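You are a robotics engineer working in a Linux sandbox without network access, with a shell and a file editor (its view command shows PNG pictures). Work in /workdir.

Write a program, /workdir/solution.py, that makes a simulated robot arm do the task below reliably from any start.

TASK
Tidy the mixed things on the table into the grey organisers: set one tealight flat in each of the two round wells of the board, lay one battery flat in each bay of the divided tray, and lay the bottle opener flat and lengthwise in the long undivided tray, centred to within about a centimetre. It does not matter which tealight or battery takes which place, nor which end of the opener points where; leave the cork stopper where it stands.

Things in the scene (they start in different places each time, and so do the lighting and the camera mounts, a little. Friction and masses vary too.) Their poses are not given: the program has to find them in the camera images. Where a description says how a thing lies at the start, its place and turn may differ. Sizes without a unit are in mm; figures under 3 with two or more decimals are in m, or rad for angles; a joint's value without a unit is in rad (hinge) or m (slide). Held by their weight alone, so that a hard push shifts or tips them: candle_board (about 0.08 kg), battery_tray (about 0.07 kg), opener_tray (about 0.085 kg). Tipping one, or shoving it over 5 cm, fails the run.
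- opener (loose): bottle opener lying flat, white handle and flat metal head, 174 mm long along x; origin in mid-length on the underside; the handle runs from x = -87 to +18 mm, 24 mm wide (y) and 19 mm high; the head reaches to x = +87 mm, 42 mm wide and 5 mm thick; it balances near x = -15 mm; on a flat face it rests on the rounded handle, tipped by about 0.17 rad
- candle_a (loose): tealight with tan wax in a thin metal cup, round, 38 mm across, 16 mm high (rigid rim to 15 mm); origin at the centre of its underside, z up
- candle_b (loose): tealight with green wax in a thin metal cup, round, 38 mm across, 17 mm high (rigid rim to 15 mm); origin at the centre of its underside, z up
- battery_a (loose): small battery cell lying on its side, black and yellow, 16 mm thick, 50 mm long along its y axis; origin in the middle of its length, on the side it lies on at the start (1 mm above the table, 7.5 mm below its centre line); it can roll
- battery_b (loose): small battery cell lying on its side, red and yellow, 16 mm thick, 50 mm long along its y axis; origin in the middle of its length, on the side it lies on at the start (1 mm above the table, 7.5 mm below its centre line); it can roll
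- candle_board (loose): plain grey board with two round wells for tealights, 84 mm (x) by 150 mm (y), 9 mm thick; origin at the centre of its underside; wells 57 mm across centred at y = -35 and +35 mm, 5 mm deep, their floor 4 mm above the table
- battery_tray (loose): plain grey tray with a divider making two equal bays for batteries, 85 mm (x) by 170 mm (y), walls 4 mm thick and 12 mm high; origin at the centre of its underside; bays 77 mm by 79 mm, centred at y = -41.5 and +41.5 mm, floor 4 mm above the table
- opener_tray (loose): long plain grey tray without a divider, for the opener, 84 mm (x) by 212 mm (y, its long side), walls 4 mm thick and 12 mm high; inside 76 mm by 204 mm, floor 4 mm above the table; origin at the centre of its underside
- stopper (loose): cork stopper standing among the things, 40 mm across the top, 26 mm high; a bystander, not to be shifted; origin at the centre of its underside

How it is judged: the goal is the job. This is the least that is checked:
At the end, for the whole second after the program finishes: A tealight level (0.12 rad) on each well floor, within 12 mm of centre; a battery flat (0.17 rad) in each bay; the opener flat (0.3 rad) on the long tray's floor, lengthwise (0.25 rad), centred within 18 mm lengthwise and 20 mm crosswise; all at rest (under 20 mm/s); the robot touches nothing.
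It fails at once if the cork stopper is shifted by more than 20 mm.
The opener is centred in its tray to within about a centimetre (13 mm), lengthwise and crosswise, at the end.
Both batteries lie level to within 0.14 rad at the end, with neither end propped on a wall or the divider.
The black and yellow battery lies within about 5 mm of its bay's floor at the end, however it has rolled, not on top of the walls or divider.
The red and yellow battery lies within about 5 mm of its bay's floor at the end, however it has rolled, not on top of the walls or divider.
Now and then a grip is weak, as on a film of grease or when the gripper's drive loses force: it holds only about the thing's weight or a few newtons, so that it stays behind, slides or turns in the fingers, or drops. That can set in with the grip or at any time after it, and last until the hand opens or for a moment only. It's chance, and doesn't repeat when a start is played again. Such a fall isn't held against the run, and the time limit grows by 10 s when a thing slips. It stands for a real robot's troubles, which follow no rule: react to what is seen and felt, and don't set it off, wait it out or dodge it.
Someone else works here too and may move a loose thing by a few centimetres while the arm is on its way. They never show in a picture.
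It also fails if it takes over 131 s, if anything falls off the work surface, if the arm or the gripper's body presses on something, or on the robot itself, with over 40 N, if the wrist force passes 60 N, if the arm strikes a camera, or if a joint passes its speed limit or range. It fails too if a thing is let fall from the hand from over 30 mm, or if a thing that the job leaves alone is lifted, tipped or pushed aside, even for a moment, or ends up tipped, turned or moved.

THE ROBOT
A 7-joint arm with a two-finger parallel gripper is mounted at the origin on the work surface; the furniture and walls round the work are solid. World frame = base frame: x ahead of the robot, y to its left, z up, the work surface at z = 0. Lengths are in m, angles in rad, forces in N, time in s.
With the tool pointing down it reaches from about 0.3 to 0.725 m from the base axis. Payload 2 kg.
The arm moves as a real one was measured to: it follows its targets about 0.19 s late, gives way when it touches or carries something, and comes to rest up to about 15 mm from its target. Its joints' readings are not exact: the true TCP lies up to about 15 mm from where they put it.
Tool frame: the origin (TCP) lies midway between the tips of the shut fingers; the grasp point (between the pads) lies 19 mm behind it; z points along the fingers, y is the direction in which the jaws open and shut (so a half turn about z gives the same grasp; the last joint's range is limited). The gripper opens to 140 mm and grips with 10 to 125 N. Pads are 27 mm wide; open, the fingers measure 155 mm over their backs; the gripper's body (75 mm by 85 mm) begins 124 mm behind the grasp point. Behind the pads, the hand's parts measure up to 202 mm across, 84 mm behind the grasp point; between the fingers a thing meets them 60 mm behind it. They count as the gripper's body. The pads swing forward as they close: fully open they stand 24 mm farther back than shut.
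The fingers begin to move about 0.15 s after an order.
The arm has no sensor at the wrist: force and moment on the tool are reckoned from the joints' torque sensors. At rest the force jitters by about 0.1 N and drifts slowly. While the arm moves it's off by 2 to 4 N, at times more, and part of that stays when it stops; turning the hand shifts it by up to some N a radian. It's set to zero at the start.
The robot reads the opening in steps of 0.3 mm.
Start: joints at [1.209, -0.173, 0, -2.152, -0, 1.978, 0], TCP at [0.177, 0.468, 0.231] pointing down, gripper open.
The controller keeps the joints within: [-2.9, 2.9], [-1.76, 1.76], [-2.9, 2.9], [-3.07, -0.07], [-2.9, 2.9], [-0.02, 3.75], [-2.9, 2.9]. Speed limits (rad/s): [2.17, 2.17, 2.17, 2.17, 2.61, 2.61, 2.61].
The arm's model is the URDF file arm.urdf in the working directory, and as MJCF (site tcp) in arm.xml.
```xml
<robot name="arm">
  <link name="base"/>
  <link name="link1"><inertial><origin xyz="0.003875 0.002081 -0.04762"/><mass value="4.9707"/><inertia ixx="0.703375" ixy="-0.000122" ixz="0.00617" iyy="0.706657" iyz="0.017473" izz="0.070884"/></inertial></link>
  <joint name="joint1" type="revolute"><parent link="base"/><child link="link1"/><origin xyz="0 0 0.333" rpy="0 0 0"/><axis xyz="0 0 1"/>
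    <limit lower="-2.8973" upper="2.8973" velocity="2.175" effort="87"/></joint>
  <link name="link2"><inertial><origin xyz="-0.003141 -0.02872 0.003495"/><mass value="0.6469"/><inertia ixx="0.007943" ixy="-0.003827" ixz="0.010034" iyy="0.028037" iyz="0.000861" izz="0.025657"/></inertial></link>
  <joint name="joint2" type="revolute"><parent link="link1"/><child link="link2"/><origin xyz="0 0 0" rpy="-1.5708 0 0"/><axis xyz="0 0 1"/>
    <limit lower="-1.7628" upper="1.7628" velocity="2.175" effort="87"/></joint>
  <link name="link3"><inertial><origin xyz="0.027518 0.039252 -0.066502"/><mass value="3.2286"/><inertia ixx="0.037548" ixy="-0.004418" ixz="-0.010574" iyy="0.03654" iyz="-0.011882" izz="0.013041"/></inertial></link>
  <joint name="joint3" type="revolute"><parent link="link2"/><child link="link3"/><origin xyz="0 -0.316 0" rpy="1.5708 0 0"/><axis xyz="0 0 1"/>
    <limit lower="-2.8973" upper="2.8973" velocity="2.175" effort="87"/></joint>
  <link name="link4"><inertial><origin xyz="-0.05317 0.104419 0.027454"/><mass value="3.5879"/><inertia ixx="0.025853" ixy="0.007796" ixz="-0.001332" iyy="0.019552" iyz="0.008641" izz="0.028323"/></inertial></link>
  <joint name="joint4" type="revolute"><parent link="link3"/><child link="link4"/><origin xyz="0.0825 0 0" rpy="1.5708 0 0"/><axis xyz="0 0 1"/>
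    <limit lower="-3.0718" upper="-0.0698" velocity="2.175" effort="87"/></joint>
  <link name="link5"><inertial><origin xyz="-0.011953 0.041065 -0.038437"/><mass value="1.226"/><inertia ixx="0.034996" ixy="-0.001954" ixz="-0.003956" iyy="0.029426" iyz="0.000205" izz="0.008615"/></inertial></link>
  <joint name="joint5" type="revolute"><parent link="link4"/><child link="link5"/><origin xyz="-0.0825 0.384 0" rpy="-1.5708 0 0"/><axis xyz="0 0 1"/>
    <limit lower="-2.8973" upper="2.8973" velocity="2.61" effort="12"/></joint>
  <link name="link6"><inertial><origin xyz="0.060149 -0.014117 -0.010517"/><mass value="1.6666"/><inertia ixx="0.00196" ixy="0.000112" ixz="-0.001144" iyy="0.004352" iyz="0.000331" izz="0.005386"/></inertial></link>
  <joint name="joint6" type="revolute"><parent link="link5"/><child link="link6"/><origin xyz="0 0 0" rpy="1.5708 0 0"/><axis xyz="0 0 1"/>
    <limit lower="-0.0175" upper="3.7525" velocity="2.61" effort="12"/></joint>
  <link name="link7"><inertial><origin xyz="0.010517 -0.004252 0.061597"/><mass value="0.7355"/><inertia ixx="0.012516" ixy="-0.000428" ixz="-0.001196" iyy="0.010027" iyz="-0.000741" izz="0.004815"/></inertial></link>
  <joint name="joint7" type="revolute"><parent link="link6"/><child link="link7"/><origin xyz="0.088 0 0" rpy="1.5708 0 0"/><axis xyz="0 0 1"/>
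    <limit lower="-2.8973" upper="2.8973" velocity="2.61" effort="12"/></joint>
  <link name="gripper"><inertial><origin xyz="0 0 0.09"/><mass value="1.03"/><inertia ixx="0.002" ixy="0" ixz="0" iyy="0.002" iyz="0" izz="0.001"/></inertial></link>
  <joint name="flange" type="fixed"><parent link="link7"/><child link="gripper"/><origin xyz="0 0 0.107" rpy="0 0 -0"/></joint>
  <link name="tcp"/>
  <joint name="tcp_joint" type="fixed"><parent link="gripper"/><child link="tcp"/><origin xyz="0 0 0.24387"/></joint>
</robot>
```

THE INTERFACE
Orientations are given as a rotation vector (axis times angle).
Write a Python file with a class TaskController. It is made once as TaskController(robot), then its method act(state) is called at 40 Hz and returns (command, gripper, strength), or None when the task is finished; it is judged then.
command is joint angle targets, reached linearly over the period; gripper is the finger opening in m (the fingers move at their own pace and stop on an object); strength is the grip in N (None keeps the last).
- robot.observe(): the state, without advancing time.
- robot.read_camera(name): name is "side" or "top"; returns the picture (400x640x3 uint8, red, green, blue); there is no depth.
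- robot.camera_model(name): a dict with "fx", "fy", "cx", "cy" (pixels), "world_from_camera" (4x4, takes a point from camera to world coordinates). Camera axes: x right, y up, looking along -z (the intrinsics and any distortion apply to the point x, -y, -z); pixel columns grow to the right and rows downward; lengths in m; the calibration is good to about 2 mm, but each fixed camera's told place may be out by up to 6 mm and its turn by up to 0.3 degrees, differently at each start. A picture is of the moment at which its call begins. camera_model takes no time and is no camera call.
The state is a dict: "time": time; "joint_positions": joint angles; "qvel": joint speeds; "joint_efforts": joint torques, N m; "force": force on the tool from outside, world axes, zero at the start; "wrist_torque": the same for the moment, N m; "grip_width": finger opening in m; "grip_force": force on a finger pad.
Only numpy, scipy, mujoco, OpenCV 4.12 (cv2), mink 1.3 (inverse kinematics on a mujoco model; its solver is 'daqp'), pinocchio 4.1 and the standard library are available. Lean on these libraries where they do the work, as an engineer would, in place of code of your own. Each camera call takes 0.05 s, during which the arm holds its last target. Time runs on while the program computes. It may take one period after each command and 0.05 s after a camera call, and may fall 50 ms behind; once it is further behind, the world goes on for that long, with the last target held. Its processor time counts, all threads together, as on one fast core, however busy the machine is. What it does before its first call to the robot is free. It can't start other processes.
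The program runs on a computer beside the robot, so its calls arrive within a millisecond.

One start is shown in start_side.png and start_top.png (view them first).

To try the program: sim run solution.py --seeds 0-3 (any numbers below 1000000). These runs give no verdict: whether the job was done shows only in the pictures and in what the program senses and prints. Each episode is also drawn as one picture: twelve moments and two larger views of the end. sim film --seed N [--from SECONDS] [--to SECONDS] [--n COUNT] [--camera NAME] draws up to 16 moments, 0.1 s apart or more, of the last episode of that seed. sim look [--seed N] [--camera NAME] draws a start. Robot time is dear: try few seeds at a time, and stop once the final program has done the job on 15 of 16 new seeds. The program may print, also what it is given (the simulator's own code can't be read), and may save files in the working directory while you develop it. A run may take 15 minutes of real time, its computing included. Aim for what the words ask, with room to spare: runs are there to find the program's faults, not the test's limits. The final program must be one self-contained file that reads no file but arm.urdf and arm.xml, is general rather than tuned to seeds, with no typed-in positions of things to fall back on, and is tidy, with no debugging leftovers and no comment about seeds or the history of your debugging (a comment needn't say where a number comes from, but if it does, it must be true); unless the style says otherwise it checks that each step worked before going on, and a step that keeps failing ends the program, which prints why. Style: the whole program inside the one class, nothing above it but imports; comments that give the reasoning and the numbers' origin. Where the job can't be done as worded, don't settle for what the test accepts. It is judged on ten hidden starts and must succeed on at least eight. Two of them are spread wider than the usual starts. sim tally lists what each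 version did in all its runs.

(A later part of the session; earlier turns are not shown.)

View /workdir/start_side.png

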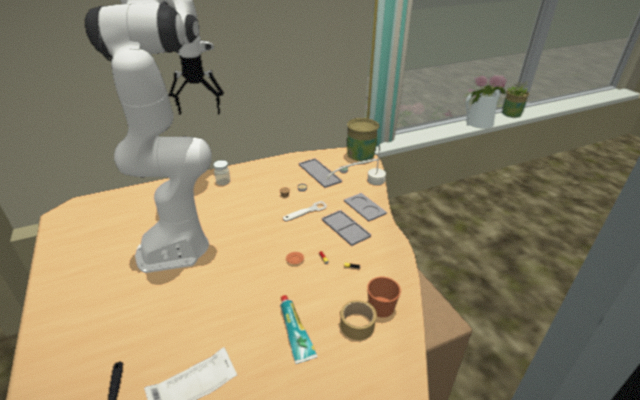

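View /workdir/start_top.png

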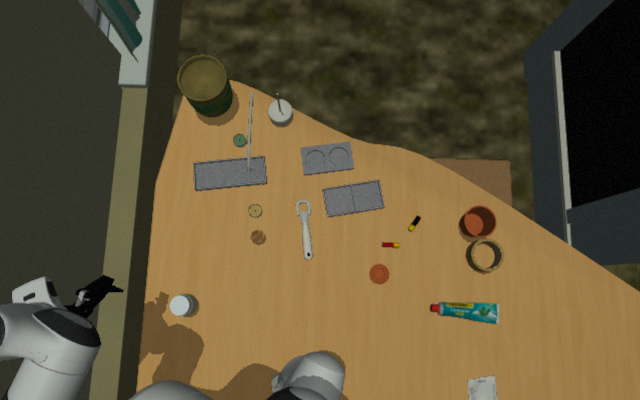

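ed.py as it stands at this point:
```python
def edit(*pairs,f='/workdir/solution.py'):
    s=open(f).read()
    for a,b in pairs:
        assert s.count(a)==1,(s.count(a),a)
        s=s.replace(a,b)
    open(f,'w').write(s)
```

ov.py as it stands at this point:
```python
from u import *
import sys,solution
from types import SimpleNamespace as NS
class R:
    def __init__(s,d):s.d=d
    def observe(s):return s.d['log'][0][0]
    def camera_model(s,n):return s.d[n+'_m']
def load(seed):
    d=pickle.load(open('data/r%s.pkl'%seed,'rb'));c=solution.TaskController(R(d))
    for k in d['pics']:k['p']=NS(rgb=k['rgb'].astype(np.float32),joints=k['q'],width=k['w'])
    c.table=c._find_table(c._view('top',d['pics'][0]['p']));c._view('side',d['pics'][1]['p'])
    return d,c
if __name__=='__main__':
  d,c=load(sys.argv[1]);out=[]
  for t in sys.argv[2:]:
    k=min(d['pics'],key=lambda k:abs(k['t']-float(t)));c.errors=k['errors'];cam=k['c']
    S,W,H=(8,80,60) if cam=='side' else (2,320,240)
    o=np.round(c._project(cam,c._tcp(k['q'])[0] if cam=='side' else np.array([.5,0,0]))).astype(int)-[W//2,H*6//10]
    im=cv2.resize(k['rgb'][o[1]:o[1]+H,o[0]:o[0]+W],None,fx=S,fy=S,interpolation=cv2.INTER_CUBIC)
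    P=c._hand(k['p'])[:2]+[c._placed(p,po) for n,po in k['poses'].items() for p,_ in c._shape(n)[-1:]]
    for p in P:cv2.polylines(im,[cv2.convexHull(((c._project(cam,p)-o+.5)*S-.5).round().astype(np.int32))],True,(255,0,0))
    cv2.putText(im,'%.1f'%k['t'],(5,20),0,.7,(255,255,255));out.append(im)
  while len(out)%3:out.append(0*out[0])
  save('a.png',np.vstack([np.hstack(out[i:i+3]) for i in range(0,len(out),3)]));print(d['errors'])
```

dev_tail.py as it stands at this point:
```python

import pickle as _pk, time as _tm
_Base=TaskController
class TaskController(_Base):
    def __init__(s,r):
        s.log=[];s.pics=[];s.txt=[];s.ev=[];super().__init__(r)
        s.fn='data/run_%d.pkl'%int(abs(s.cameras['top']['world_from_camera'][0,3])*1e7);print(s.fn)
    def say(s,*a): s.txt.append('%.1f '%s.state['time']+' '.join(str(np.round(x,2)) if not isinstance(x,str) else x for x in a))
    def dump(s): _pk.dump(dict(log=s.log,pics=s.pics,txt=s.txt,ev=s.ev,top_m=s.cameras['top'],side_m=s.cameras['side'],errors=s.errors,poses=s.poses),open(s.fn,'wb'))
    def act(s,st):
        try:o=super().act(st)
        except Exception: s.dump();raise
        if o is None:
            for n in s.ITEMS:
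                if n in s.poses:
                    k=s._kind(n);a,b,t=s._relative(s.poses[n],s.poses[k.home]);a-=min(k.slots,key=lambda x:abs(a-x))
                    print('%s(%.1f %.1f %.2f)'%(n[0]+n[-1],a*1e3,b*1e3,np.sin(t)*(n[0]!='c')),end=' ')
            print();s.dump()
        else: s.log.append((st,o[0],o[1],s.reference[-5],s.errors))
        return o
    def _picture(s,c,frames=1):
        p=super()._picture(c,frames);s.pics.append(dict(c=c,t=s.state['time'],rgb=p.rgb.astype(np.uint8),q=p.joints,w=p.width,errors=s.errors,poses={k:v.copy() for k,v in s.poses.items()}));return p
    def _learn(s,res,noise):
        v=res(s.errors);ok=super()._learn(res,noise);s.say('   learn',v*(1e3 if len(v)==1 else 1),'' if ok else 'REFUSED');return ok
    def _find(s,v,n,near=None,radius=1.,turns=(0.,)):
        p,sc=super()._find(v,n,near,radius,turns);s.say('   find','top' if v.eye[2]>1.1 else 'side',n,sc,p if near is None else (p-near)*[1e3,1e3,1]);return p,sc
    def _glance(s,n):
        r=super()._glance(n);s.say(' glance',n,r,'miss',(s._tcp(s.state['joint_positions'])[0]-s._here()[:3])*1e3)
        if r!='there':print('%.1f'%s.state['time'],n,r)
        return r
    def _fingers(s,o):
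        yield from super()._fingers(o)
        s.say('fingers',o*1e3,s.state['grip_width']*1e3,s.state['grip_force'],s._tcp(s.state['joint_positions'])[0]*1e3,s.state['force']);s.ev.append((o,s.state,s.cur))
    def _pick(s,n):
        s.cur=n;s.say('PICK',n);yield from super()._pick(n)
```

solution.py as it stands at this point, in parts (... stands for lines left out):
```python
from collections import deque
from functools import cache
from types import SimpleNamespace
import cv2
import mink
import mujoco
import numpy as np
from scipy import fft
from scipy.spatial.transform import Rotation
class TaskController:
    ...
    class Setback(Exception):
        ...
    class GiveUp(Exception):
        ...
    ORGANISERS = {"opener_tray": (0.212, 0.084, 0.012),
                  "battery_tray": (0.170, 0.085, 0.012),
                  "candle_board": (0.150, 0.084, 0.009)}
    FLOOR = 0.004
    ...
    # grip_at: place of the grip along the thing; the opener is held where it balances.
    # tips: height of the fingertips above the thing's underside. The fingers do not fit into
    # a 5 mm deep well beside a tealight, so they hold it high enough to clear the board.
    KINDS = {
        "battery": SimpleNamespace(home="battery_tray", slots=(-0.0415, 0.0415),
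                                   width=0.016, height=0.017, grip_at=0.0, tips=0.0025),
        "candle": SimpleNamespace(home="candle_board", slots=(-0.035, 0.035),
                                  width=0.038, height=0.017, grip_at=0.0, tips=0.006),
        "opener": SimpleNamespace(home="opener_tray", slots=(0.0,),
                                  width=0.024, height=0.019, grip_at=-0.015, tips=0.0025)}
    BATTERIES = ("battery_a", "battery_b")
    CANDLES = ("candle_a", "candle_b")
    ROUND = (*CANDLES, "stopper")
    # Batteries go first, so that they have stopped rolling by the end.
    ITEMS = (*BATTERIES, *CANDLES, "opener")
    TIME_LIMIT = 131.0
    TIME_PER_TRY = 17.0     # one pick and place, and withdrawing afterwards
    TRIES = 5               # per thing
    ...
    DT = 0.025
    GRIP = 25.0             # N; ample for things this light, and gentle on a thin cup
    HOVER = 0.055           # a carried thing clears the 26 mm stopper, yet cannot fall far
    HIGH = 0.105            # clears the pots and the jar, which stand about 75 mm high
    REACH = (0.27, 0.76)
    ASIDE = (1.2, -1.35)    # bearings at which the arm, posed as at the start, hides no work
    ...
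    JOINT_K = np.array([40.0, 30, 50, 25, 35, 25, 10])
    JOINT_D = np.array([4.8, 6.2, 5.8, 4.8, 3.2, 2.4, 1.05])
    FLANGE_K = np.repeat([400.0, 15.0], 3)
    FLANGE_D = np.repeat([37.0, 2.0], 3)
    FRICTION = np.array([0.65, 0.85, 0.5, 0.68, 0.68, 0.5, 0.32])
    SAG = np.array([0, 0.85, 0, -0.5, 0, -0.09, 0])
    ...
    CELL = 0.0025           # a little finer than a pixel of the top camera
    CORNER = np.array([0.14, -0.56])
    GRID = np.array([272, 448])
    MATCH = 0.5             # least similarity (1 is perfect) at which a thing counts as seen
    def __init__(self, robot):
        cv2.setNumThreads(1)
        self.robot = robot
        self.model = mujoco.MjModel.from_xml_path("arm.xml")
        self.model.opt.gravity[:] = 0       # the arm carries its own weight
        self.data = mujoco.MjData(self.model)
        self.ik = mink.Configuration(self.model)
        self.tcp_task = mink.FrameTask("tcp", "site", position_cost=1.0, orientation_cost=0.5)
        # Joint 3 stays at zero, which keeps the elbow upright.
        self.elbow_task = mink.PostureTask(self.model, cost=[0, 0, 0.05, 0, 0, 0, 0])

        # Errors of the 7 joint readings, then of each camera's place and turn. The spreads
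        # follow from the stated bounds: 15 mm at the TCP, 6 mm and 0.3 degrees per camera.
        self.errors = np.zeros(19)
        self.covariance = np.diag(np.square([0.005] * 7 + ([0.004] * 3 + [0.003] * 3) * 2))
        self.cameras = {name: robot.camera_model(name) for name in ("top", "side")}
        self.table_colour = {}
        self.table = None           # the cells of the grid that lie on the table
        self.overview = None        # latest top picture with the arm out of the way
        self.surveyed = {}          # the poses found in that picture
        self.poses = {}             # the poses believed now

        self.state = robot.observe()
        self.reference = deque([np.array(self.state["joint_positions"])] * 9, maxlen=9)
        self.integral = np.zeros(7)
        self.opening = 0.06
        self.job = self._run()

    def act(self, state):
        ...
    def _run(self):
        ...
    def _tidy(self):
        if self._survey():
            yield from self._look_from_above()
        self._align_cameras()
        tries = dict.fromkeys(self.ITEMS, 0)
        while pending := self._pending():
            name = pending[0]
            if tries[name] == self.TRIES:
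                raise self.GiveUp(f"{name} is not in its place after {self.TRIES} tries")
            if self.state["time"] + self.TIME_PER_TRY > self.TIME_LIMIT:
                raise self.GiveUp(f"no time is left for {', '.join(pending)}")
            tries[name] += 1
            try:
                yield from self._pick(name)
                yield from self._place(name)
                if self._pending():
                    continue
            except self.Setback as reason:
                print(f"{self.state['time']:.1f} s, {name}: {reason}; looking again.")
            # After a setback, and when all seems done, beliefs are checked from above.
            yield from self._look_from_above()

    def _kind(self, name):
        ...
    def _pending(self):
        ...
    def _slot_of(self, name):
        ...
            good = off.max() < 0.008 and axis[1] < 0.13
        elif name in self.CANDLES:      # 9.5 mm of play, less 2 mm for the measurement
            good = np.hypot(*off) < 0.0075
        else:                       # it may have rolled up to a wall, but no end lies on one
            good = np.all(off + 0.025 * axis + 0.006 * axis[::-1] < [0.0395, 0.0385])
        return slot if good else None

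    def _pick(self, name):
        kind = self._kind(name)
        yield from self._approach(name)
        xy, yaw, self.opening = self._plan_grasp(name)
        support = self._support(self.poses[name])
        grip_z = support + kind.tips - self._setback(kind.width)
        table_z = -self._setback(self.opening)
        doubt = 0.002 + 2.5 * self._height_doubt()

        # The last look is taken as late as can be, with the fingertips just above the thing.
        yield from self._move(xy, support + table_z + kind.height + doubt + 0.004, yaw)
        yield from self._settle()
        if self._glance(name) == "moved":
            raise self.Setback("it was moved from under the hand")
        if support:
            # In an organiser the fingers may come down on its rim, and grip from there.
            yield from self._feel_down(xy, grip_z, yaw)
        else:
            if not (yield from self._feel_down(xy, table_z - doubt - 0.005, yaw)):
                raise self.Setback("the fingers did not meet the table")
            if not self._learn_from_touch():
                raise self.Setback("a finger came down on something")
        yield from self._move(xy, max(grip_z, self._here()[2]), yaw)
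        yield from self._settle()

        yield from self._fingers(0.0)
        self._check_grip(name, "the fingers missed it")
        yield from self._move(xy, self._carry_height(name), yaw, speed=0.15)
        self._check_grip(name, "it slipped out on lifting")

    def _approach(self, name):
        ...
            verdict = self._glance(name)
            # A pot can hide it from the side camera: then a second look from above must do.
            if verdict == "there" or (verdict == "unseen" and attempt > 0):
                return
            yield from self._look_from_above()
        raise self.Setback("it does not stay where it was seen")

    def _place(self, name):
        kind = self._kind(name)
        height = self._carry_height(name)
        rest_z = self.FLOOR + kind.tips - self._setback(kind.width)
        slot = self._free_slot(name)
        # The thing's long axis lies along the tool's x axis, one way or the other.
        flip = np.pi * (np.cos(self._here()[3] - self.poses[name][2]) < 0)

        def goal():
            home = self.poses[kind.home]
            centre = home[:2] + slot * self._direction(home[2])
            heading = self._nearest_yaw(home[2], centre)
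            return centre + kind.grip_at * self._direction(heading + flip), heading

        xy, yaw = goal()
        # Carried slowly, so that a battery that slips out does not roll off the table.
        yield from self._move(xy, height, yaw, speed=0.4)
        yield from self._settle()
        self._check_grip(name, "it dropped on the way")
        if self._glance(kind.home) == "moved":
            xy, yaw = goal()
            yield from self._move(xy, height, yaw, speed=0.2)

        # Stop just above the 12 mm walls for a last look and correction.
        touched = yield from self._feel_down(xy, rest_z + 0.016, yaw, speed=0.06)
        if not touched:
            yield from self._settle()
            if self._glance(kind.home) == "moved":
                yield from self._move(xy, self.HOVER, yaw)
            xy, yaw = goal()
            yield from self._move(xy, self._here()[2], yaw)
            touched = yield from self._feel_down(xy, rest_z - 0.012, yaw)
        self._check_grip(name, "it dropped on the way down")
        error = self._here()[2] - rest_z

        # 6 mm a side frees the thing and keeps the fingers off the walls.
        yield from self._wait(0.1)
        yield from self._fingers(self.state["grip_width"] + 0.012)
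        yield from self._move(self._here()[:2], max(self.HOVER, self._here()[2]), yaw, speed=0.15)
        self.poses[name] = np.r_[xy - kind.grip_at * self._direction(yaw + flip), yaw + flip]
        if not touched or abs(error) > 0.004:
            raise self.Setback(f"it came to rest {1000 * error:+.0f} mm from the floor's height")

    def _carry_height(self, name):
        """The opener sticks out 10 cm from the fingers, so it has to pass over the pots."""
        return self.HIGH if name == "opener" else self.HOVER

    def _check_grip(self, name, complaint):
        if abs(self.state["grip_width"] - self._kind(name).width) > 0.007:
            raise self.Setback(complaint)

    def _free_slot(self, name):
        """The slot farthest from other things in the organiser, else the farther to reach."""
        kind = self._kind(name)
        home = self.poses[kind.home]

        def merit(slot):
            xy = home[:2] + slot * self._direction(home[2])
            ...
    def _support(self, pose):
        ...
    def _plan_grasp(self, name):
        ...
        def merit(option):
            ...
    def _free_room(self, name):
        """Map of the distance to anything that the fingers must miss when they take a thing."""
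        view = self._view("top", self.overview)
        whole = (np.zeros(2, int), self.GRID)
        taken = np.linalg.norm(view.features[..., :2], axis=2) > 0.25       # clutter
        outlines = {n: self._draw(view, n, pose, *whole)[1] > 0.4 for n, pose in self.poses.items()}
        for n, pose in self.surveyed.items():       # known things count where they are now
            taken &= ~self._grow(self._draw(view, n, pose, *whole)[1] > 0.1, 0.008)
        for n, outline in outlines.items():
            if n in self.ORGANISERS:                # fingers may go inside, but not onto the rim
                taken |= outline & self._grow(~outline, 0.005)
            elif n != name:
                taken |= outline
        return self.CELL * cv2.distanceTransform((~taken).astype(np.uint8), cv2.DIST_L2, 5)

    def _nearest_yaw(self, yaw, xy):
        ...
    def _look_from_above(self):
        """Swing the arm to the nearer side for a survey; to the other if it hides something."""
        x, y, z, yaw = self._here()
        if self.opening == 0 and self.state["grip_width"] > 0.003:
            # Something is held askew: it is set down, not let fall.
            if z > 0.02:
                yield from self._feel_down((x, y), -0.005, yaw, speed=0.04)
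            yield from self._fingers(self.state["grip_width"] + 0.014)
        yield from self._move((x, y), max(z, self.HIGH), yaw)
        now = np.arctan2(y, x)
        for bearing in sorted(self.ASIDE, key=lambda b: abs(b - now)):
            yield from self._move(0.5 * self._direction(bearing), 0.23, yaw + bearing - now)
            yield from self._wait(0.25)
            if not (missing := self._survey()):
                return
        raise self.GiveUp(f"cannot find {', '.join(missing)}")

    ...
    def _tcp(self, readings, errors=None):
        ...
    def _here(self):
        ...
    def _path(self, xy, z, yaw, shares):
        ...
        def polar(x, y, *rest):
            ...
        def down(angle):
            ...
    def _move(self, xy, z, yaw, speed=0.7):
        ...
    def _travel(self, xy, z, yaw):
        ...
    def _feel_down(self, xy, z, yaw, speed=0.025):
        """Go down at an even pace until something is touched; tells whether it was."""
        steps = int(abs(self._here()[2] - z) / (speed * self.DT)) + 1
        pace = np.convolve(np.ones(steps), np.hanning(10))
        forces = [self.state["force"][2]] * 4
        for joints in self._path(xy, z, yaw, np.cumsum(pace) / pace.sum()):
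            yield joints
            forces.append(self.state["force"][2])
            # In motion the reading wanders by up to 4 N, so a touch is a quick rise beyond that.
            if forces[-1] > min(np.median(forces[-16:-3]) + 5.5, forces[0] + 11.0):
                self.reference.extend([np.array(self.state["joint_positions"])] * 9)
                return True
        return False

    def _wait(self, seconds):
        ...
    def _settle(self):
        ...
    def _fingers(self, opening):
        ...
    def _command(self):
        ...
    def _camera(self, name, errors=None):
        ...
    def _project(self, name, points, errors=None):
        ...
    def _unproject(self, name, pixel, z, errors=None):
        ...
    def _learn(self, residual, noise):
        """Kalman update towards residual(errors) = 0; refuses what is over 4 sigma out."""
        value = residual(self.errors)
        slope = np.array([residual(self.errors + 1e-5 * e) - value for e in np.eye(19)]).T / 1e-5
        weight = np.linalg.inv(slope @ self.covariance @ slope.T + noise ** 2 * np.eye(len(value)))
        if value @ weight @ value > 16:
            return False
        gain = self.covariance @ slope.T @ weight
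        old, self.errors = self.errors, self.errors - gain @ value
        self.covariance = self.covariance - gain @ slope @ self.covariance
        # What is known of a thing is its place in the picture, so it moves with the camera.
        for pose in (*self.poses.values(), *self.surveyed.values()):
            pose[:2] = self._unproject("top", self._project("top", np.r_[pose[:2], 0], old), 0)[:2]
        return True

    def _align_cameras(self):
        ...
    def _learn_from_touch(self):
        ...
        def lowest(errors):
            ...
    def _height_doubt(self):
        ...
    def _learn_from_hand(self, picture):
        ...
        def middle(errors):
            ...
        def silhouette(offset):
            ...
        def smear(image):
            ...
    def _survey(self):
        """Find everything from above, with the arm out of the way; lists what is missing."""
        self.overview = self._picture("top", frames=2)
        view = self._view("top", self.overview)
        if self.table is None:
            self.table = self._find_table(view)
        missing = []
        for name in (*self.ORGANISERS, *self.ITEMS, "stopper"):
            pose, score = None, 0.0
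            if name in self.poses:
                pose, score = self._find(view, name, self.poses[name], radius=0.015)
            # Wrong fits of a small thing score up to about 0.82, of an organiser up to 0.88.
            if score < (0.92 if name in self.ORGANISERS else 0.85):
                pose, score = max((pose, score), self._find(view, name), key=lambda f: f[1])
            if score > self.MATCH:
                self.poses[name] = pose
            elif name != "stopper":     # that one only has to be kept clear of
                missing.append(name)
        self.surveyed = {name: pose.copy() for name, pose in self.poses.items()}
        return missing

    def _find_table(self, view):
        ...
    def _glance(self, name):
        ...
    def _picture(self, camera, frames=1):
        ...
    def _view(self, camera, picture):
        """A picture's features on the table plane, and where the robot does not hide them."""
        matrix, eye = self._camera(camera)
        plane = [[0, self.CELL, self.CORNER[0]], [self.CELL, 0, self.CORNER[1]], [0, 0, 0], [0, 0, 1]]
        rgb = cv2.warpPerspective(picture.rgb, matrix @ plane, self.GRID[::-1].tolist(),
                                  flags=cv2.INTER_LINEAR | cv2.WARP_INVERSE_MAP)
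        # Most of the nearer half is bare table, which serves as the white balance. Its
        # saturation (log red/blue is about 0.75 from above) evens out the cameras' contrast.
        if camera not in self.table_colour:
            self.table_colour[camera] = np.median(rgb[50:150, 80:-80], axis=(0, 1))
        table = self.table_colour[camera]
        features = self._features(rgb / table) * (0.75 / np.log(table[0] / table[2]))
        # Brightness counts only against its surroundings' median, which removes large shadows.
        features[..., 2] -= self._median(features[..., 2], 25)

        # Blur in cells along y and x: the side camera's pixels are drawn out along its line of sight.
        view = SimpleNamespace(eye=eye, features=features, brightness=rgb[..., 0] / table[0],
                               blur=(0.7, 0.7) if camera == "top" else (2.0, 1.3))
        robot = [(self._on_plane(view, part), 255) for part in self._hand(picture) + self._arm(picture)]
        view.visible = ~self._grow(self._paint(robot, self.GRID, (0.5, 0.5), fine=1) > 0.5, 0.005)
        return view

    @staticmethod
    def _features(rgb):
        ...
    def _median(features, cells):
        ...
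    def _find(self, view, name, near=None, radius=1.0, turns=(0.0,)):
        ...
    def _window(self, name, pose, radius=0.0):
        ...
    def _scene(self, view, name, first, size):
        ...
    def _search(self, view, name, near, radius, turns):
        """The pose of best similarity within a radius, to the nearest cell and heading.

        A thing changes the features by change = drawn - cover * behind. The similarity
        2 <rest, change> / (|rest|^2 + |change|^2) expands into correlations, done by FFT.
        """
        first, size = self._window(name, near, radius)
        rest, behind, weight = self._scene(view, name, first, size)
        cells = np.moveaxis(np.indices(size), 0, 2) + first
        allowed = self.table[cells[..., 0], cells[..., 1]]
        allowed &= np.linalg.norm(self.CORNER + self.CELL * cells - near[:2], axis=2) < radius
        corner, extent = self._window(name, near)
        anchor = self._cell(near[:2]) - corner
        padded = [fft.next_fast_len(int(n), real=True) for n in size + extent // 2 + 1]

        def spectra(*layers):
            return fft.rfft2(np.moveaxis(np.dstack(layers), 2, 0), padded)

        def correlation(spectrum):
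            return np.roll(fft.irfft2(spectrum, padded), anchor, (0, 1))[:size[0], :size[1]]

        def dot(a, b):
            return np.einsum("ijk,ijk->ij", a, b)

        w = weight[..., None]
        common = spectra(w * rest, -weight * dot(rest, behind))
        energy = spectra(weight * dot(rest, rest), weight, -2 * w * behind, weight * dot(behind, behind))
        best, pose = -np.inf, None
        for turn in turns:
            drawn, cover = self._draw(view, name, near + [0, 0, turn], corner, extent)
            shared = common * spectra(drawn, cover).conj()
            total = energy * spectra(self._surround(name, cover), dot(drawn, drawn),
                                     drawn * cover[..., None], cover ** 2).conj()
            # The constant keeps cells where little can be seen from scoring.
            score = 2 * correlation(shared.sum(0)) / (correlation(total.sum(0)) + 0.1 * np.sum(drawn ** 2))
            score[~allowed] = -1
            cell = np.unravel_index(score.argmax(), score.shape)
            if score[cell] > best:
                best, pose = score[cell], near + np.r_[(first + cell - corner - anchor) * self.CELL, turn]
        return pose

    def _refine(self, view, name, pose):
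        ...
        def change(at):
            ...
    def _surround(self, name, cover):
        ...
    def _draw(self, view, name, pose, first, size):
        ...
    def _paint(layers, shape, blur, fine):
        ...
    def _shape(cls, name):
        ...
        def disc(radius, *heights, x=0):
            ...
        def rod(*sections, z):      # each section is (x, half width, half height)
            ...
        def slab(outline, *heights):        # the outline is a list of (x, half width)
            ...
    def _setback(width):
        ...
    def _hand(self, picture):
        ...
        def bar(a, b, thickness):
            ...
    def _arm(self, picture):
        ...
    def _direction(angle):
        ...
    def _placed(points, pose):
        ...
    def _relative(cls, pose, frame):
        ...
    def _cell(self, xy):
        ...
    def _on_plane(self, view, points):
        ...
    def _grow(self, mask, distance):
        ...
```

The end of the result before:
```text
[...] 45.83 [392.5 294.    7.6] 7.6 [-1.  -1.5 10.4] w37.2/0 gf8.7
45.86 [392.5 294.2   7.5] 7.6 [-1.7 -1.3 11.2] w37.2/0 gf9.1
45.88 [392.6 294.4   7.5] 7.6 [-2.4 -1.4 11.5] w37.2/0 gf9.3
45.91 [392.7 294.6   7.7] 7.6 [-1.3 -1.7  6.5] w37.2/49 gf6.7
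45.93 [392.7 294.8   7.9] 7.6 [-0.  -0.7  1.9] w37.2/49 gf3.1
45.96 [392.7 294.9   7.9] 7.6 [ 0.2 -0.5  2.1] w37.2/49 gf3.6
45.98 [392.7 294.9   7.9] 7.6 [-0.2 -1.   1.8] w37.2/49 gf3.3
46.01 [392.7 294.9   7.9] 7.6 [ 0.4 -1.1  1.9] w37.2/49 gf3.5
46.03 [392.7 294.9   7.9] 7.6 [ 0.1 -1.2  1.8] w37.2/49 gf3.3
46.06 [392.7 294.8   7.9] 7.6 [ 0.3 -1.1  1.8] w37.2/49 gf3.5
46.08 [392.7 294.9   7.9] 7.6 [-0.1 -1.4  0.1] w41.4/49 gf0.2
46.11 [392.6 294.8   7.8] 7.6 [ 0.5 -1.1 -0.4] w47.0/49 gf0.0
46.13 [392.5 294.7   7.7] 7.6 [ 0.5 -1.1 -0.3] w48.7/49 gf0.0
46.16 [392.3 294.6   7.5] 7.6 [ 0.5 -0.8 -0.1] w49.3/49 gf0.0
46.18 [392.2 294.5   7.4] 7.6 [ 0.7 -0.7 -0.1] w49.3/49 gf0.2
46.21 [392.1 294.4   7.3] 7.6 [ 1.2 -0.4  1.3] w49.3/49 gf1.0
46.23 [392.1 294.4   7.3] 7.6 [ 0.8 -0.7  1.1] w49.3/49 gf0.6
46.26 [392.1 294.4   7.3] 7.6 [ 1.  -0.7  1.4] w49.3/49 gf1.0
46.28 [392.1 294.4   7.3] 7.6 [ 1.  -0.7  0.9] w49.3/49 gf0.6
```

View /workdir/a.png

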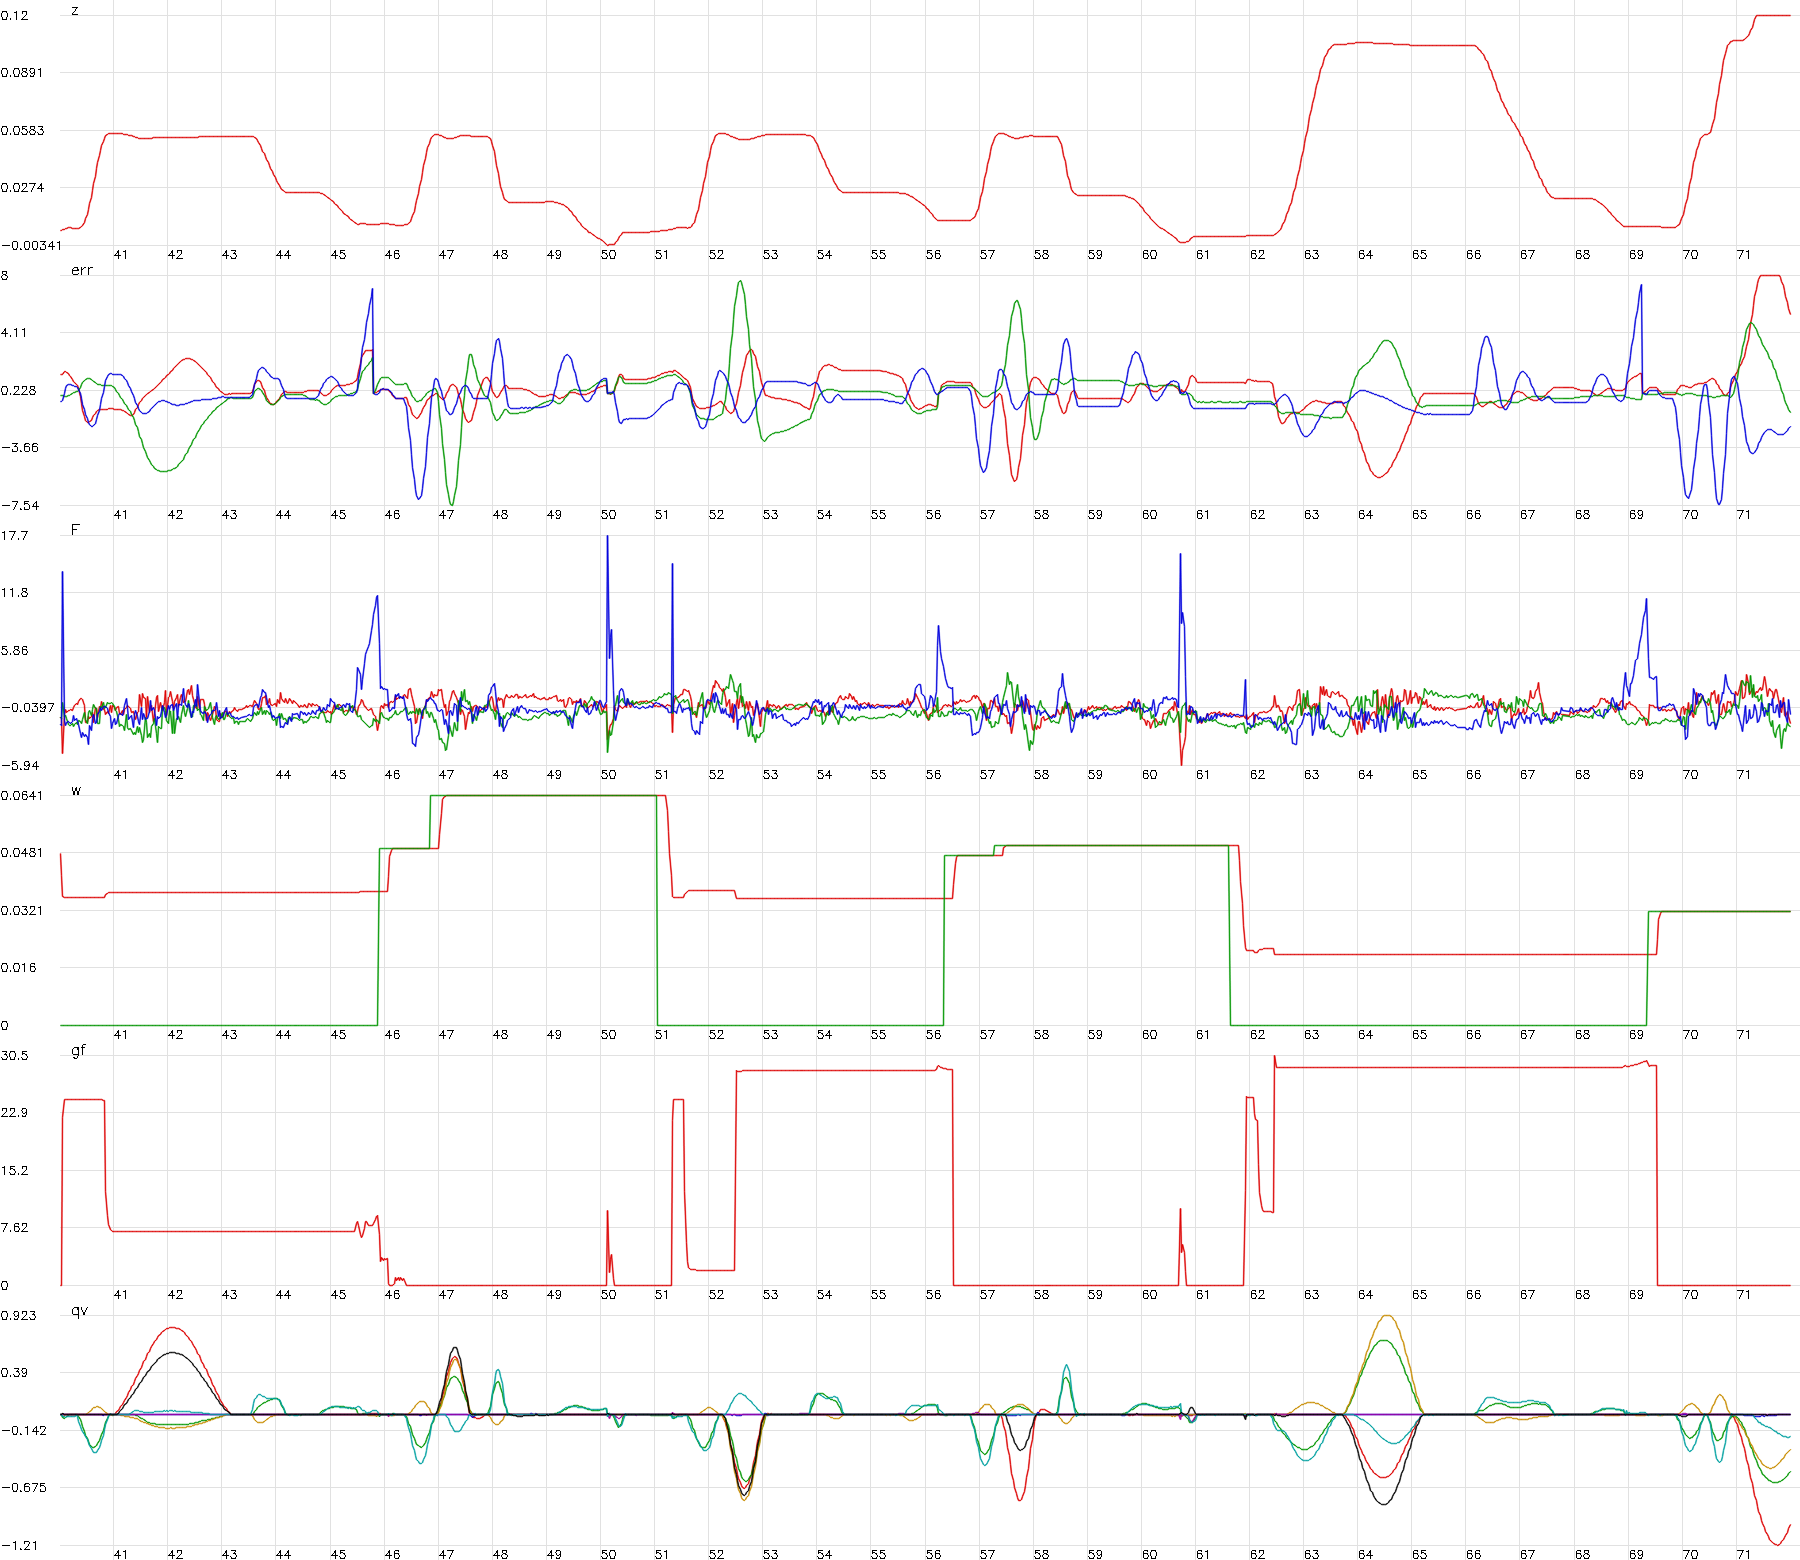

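```bash
cd /workdir; python3 - <<'E'
from ed import edit
s=open('solution.py').read()
a=s.index("        # Stop just above the 12 mm walls");b=s.index("    def _carry_height")
s=s[:a]+'''        # Stop just above the 12 mm walls for a last look and correction.
        if not (yield from self._feel_down(xy, rest_z + 0.016, yaw, speed=0.06)):
            yield from self._settle()
            if self._glance(kind.home) == "moved":
                yield from self._move(xy, self.HOVER, yaw)
            xy, yaw = goal()
            yield from self._move(xy, self._here()[2], yaw)
            # Go by height rather than press on for a touch: in a weak grip the thing would slide
            # up unfelt, and the fingers would wedge themselves into a well.
            yield from self._feel_down(xy, rest_z, yaw)
        yield from self._wait(0.2)
        self._check_grip(name, "it dropped on the way down")
        excess = self._tcp(self.state["joint_positions"])[0][2] - rest_z

        yield from self._let_go()
        self.poses[name] = np.r_[xy - kind.grip_at * self._direction(yaw + flip), yaw + flip]
        if excess > 0.004:
            raise self.Setback(f"it touched down {1000 * excess:.0f} mm too high")

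    def _let_go(self):
        """Open by 6 mm a side, which keeps the fingers off the walls, and rise empty-handed."""
        x, y, z, yaw = self._here()
        held = self.state["grip_width"]
        yield from self._fingers(held + 0.012)
        if self.state["grip_width"] < self.opening - 0.002:
            # The fingers' backs press on the organiser and would lift it: ease off.
            yield from self._fingers((held + self.state["grip_width"]) / 2)
        yield from self._move((x, y), max(self.HOVER, z + 0.02), yaw, speed=0.15)

'''+s[b:]
open('solution.py','w').write(s)
edit(('''                yield from self._pick(name)
                yield from self._place(name)
''','''                grip_height = yield from self._pick(name)
                yield from self._place(name, grip_height)
'''),
('''    def _pick(self, name):
''','''    def _pick(self, name):
        """Take a thing up; gives the height of the TCP above its underside."""
'''),
('''"the fingers missed it")
''','''"the fingers missed it")
        grip_height = self._tcp(self.state["joint_positions"])[0][2] - support
'''),
('''"it slipped out on lifting")
''','''"it slipped out on lifting")
        return grip_height
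'''),
("def _place(self, name):","def _place(self, name, grip_height):"),
("rest_z = self.FLOOR + kind.tips - self._setback(kind.width)","rest_z = self.FLOOR + max(grip_height - 0.0005, kind.tips - self._setback(kind.width))"),
("grip_at=0.0, tips=0.006","grip_at=0.0, tips=0.0065"),
('''            if z > 0.02:
                yield from self._feel_down((x, y), -0.005, yaw, speed=0.04)
            yield from self._fingers(self.state["grip_width"] + 0.014)
''','''            if z > 0.012:
                yield from self._feel_down((x, y), 0.012, yaw, speed=0.04)
            yield from self._let_go()
'''),
('''        forces = [self.state["force"][2]] * 4
''','''        forces, heights = [self.state["force"][2]] * 4, []
'''),
('''            # In motion the reading wanders by up to 4 N, so a touch is a quick rise beyond that.
            if forces[-1] > min(np.median(forces[-16:-3]) + 5.5, forces[0] + 11.0):
''','''            heights.append(self._tcp(self.state["joint_positions"])[0][2])
            # In motion the reading wanders by up to 4 N, so a touch is a quick rise beyond that,
            # or a smaller one that stops the hand once it is under way.
            stalled = len(heights) > 16 and heights[-4] - heights[-1] < 0.5 * speed * self.DT
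            limit = np.median(forces[-16:-3]) + (2.5 if stalled else 5.5)
            if forces[-1] > min(limit, forces[0] + 11.0):
'''),
('''        self.surveyed = {name: pose.copy() for name, pose in self.poses.items()}
        return missing
''','''        if self.clutter is None and not missing:
            # Whatever else stands out is scenery, to be ignored in searches and avoided.
            self.clutter = np.linalg.norm(view.features[..., :2], axis=2) > 0.3
            for name in self.poses:
                self.clutter &= ~self._grow(self._outline(name), 0.008)
        return missing

    def _outline(self, name):
        """The cells of the whole grid that a thing covers, seen from above."""
        view = SimpleNamespace(eye=self._camera("top")[1], blur=(0.5, 0.5))
        return self._draw(view, name, self.poses[name], np.zeros(2, int), self.GRID)[1] > 0.5
'''),
('''        self.overview = self._picture("top", frames=2)
        view = self._view("top", self.overview)
''','''        view = self._view("top", self._picture("top", frames=2))
'''),
('''        view = self._view("top", self.overview)
        whole = (np.zeros(2, int), self.GRID)
        taken = np.linalg.norm(view.features[..., :2], axis=2) > 0.25       # clutter
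        outlines = {n: self._draw(view, n, pose, *whole)[1] > 0.4 for n, pose in self.poses.items()}
        for n, pose in self.surveyed.items():       # known things count where they are now
            taken &= ~self._grow(self._draw(view, n, pose, *whole)[1] > 0.1, 0.008)
        for n, outline in outlines.items():
            if n in self.ORGANISERS:                # fingers may go inside, but not onto the rim
                taken |= outline & self._grow(~outline, 0.005)
            elif n != name:
''','''        taken = self.clutter.copy()
        for other in self.poses:
            outline = self._outline(other)
            if other in self.ORGANISERS:        # fingers may go inside, but not onto the rim
                taken |= outline & self._grow(~outline, 0.005)
            elif other != name:
'''),
('''        self.overview = None        # latest top picture with the arm out of the way
        self.surveyed = {}          # the poses found in that picture
        self.poses = {}             # the poses believed now
''','''        self.clutter = None         # those that scenery covers, seen from above
        self.poses = {}
'''),
("(*self.poses.values(), *self.surveyed.values())","self.poses.values()"),
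('''> 0.5, 0.005)
        return view''','''> 0.5, 0.005)
        if camera == "top" and self.clutter is not None:
            view.visible &= ~self._grow(self.clutter, 0.0025)
        return view'''),
('''        allowed &= np.linalg.norm(self.CORNER + self.CELL * cells - near[:2], axis=2) < radius
''','''        places = self.CORNER + self.CELL * cells
        allowed &= np.linalg.norm(places - near[:2], axis=2) < radius
        allowed &= np.linalg.norm(places, axis=2) < self.REACH[1]
'''))
edit(("yield from super()._pick(n)","return (yield from super()._pick(n))"),f='dev_tail.py')
E
cat > t3.py <<'E'
from ov import *
out=[]
for sd in (1,2,4,5):
    d,c=load(sd);k=d['pics'][-1];c.errors=k['errors'];c.poses=k['poses'];v=c._view('top',k['p']);n='opener'
    p,s=c._find(v,n,c.poses[n],.015);w=c._window(n,p);r,b,wt=c._scene(v,n,*w);dr,cv=c._draw(v,n,p,*w);ch=dr-cv[...,None]*b
    print(sd,s,r[cv>.9].mean(0),ch[cv>.9].mean(0),b[cv>.9].mean(0))
    out.append(cv2.resize(128+400*np.vstack([r[30:-30],ch[30:-30]])[...,[1,2,0]],(450,400)))
save('a.png',np.hstack(out))
E
python3 t3.py
```

View /workdir/a.png

```text
1 0.8721215 [-0.0254 -0.0233  0.1843] [-0.0093 -0.0332  0.1554] [ 0.4996 -0.2788  0.    ]
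2 0.85075796 [-0.023   0.0131  0.1853] [-0.0315  0.0166  0.1556] [ 0.523  -0.3295  0.    ]
4 0.54613954 [-0.029   0.0654  0.1058] [-0.1423 -0.0069  0.1556] [ 0.6344 -0.3053  0.    ]
5 0.6793061 [ 0.0389 -0.0473  0.1537] [-0.0838 -0.0947  0.1557] [ 0.5763 -0.2167  0.    ]
```

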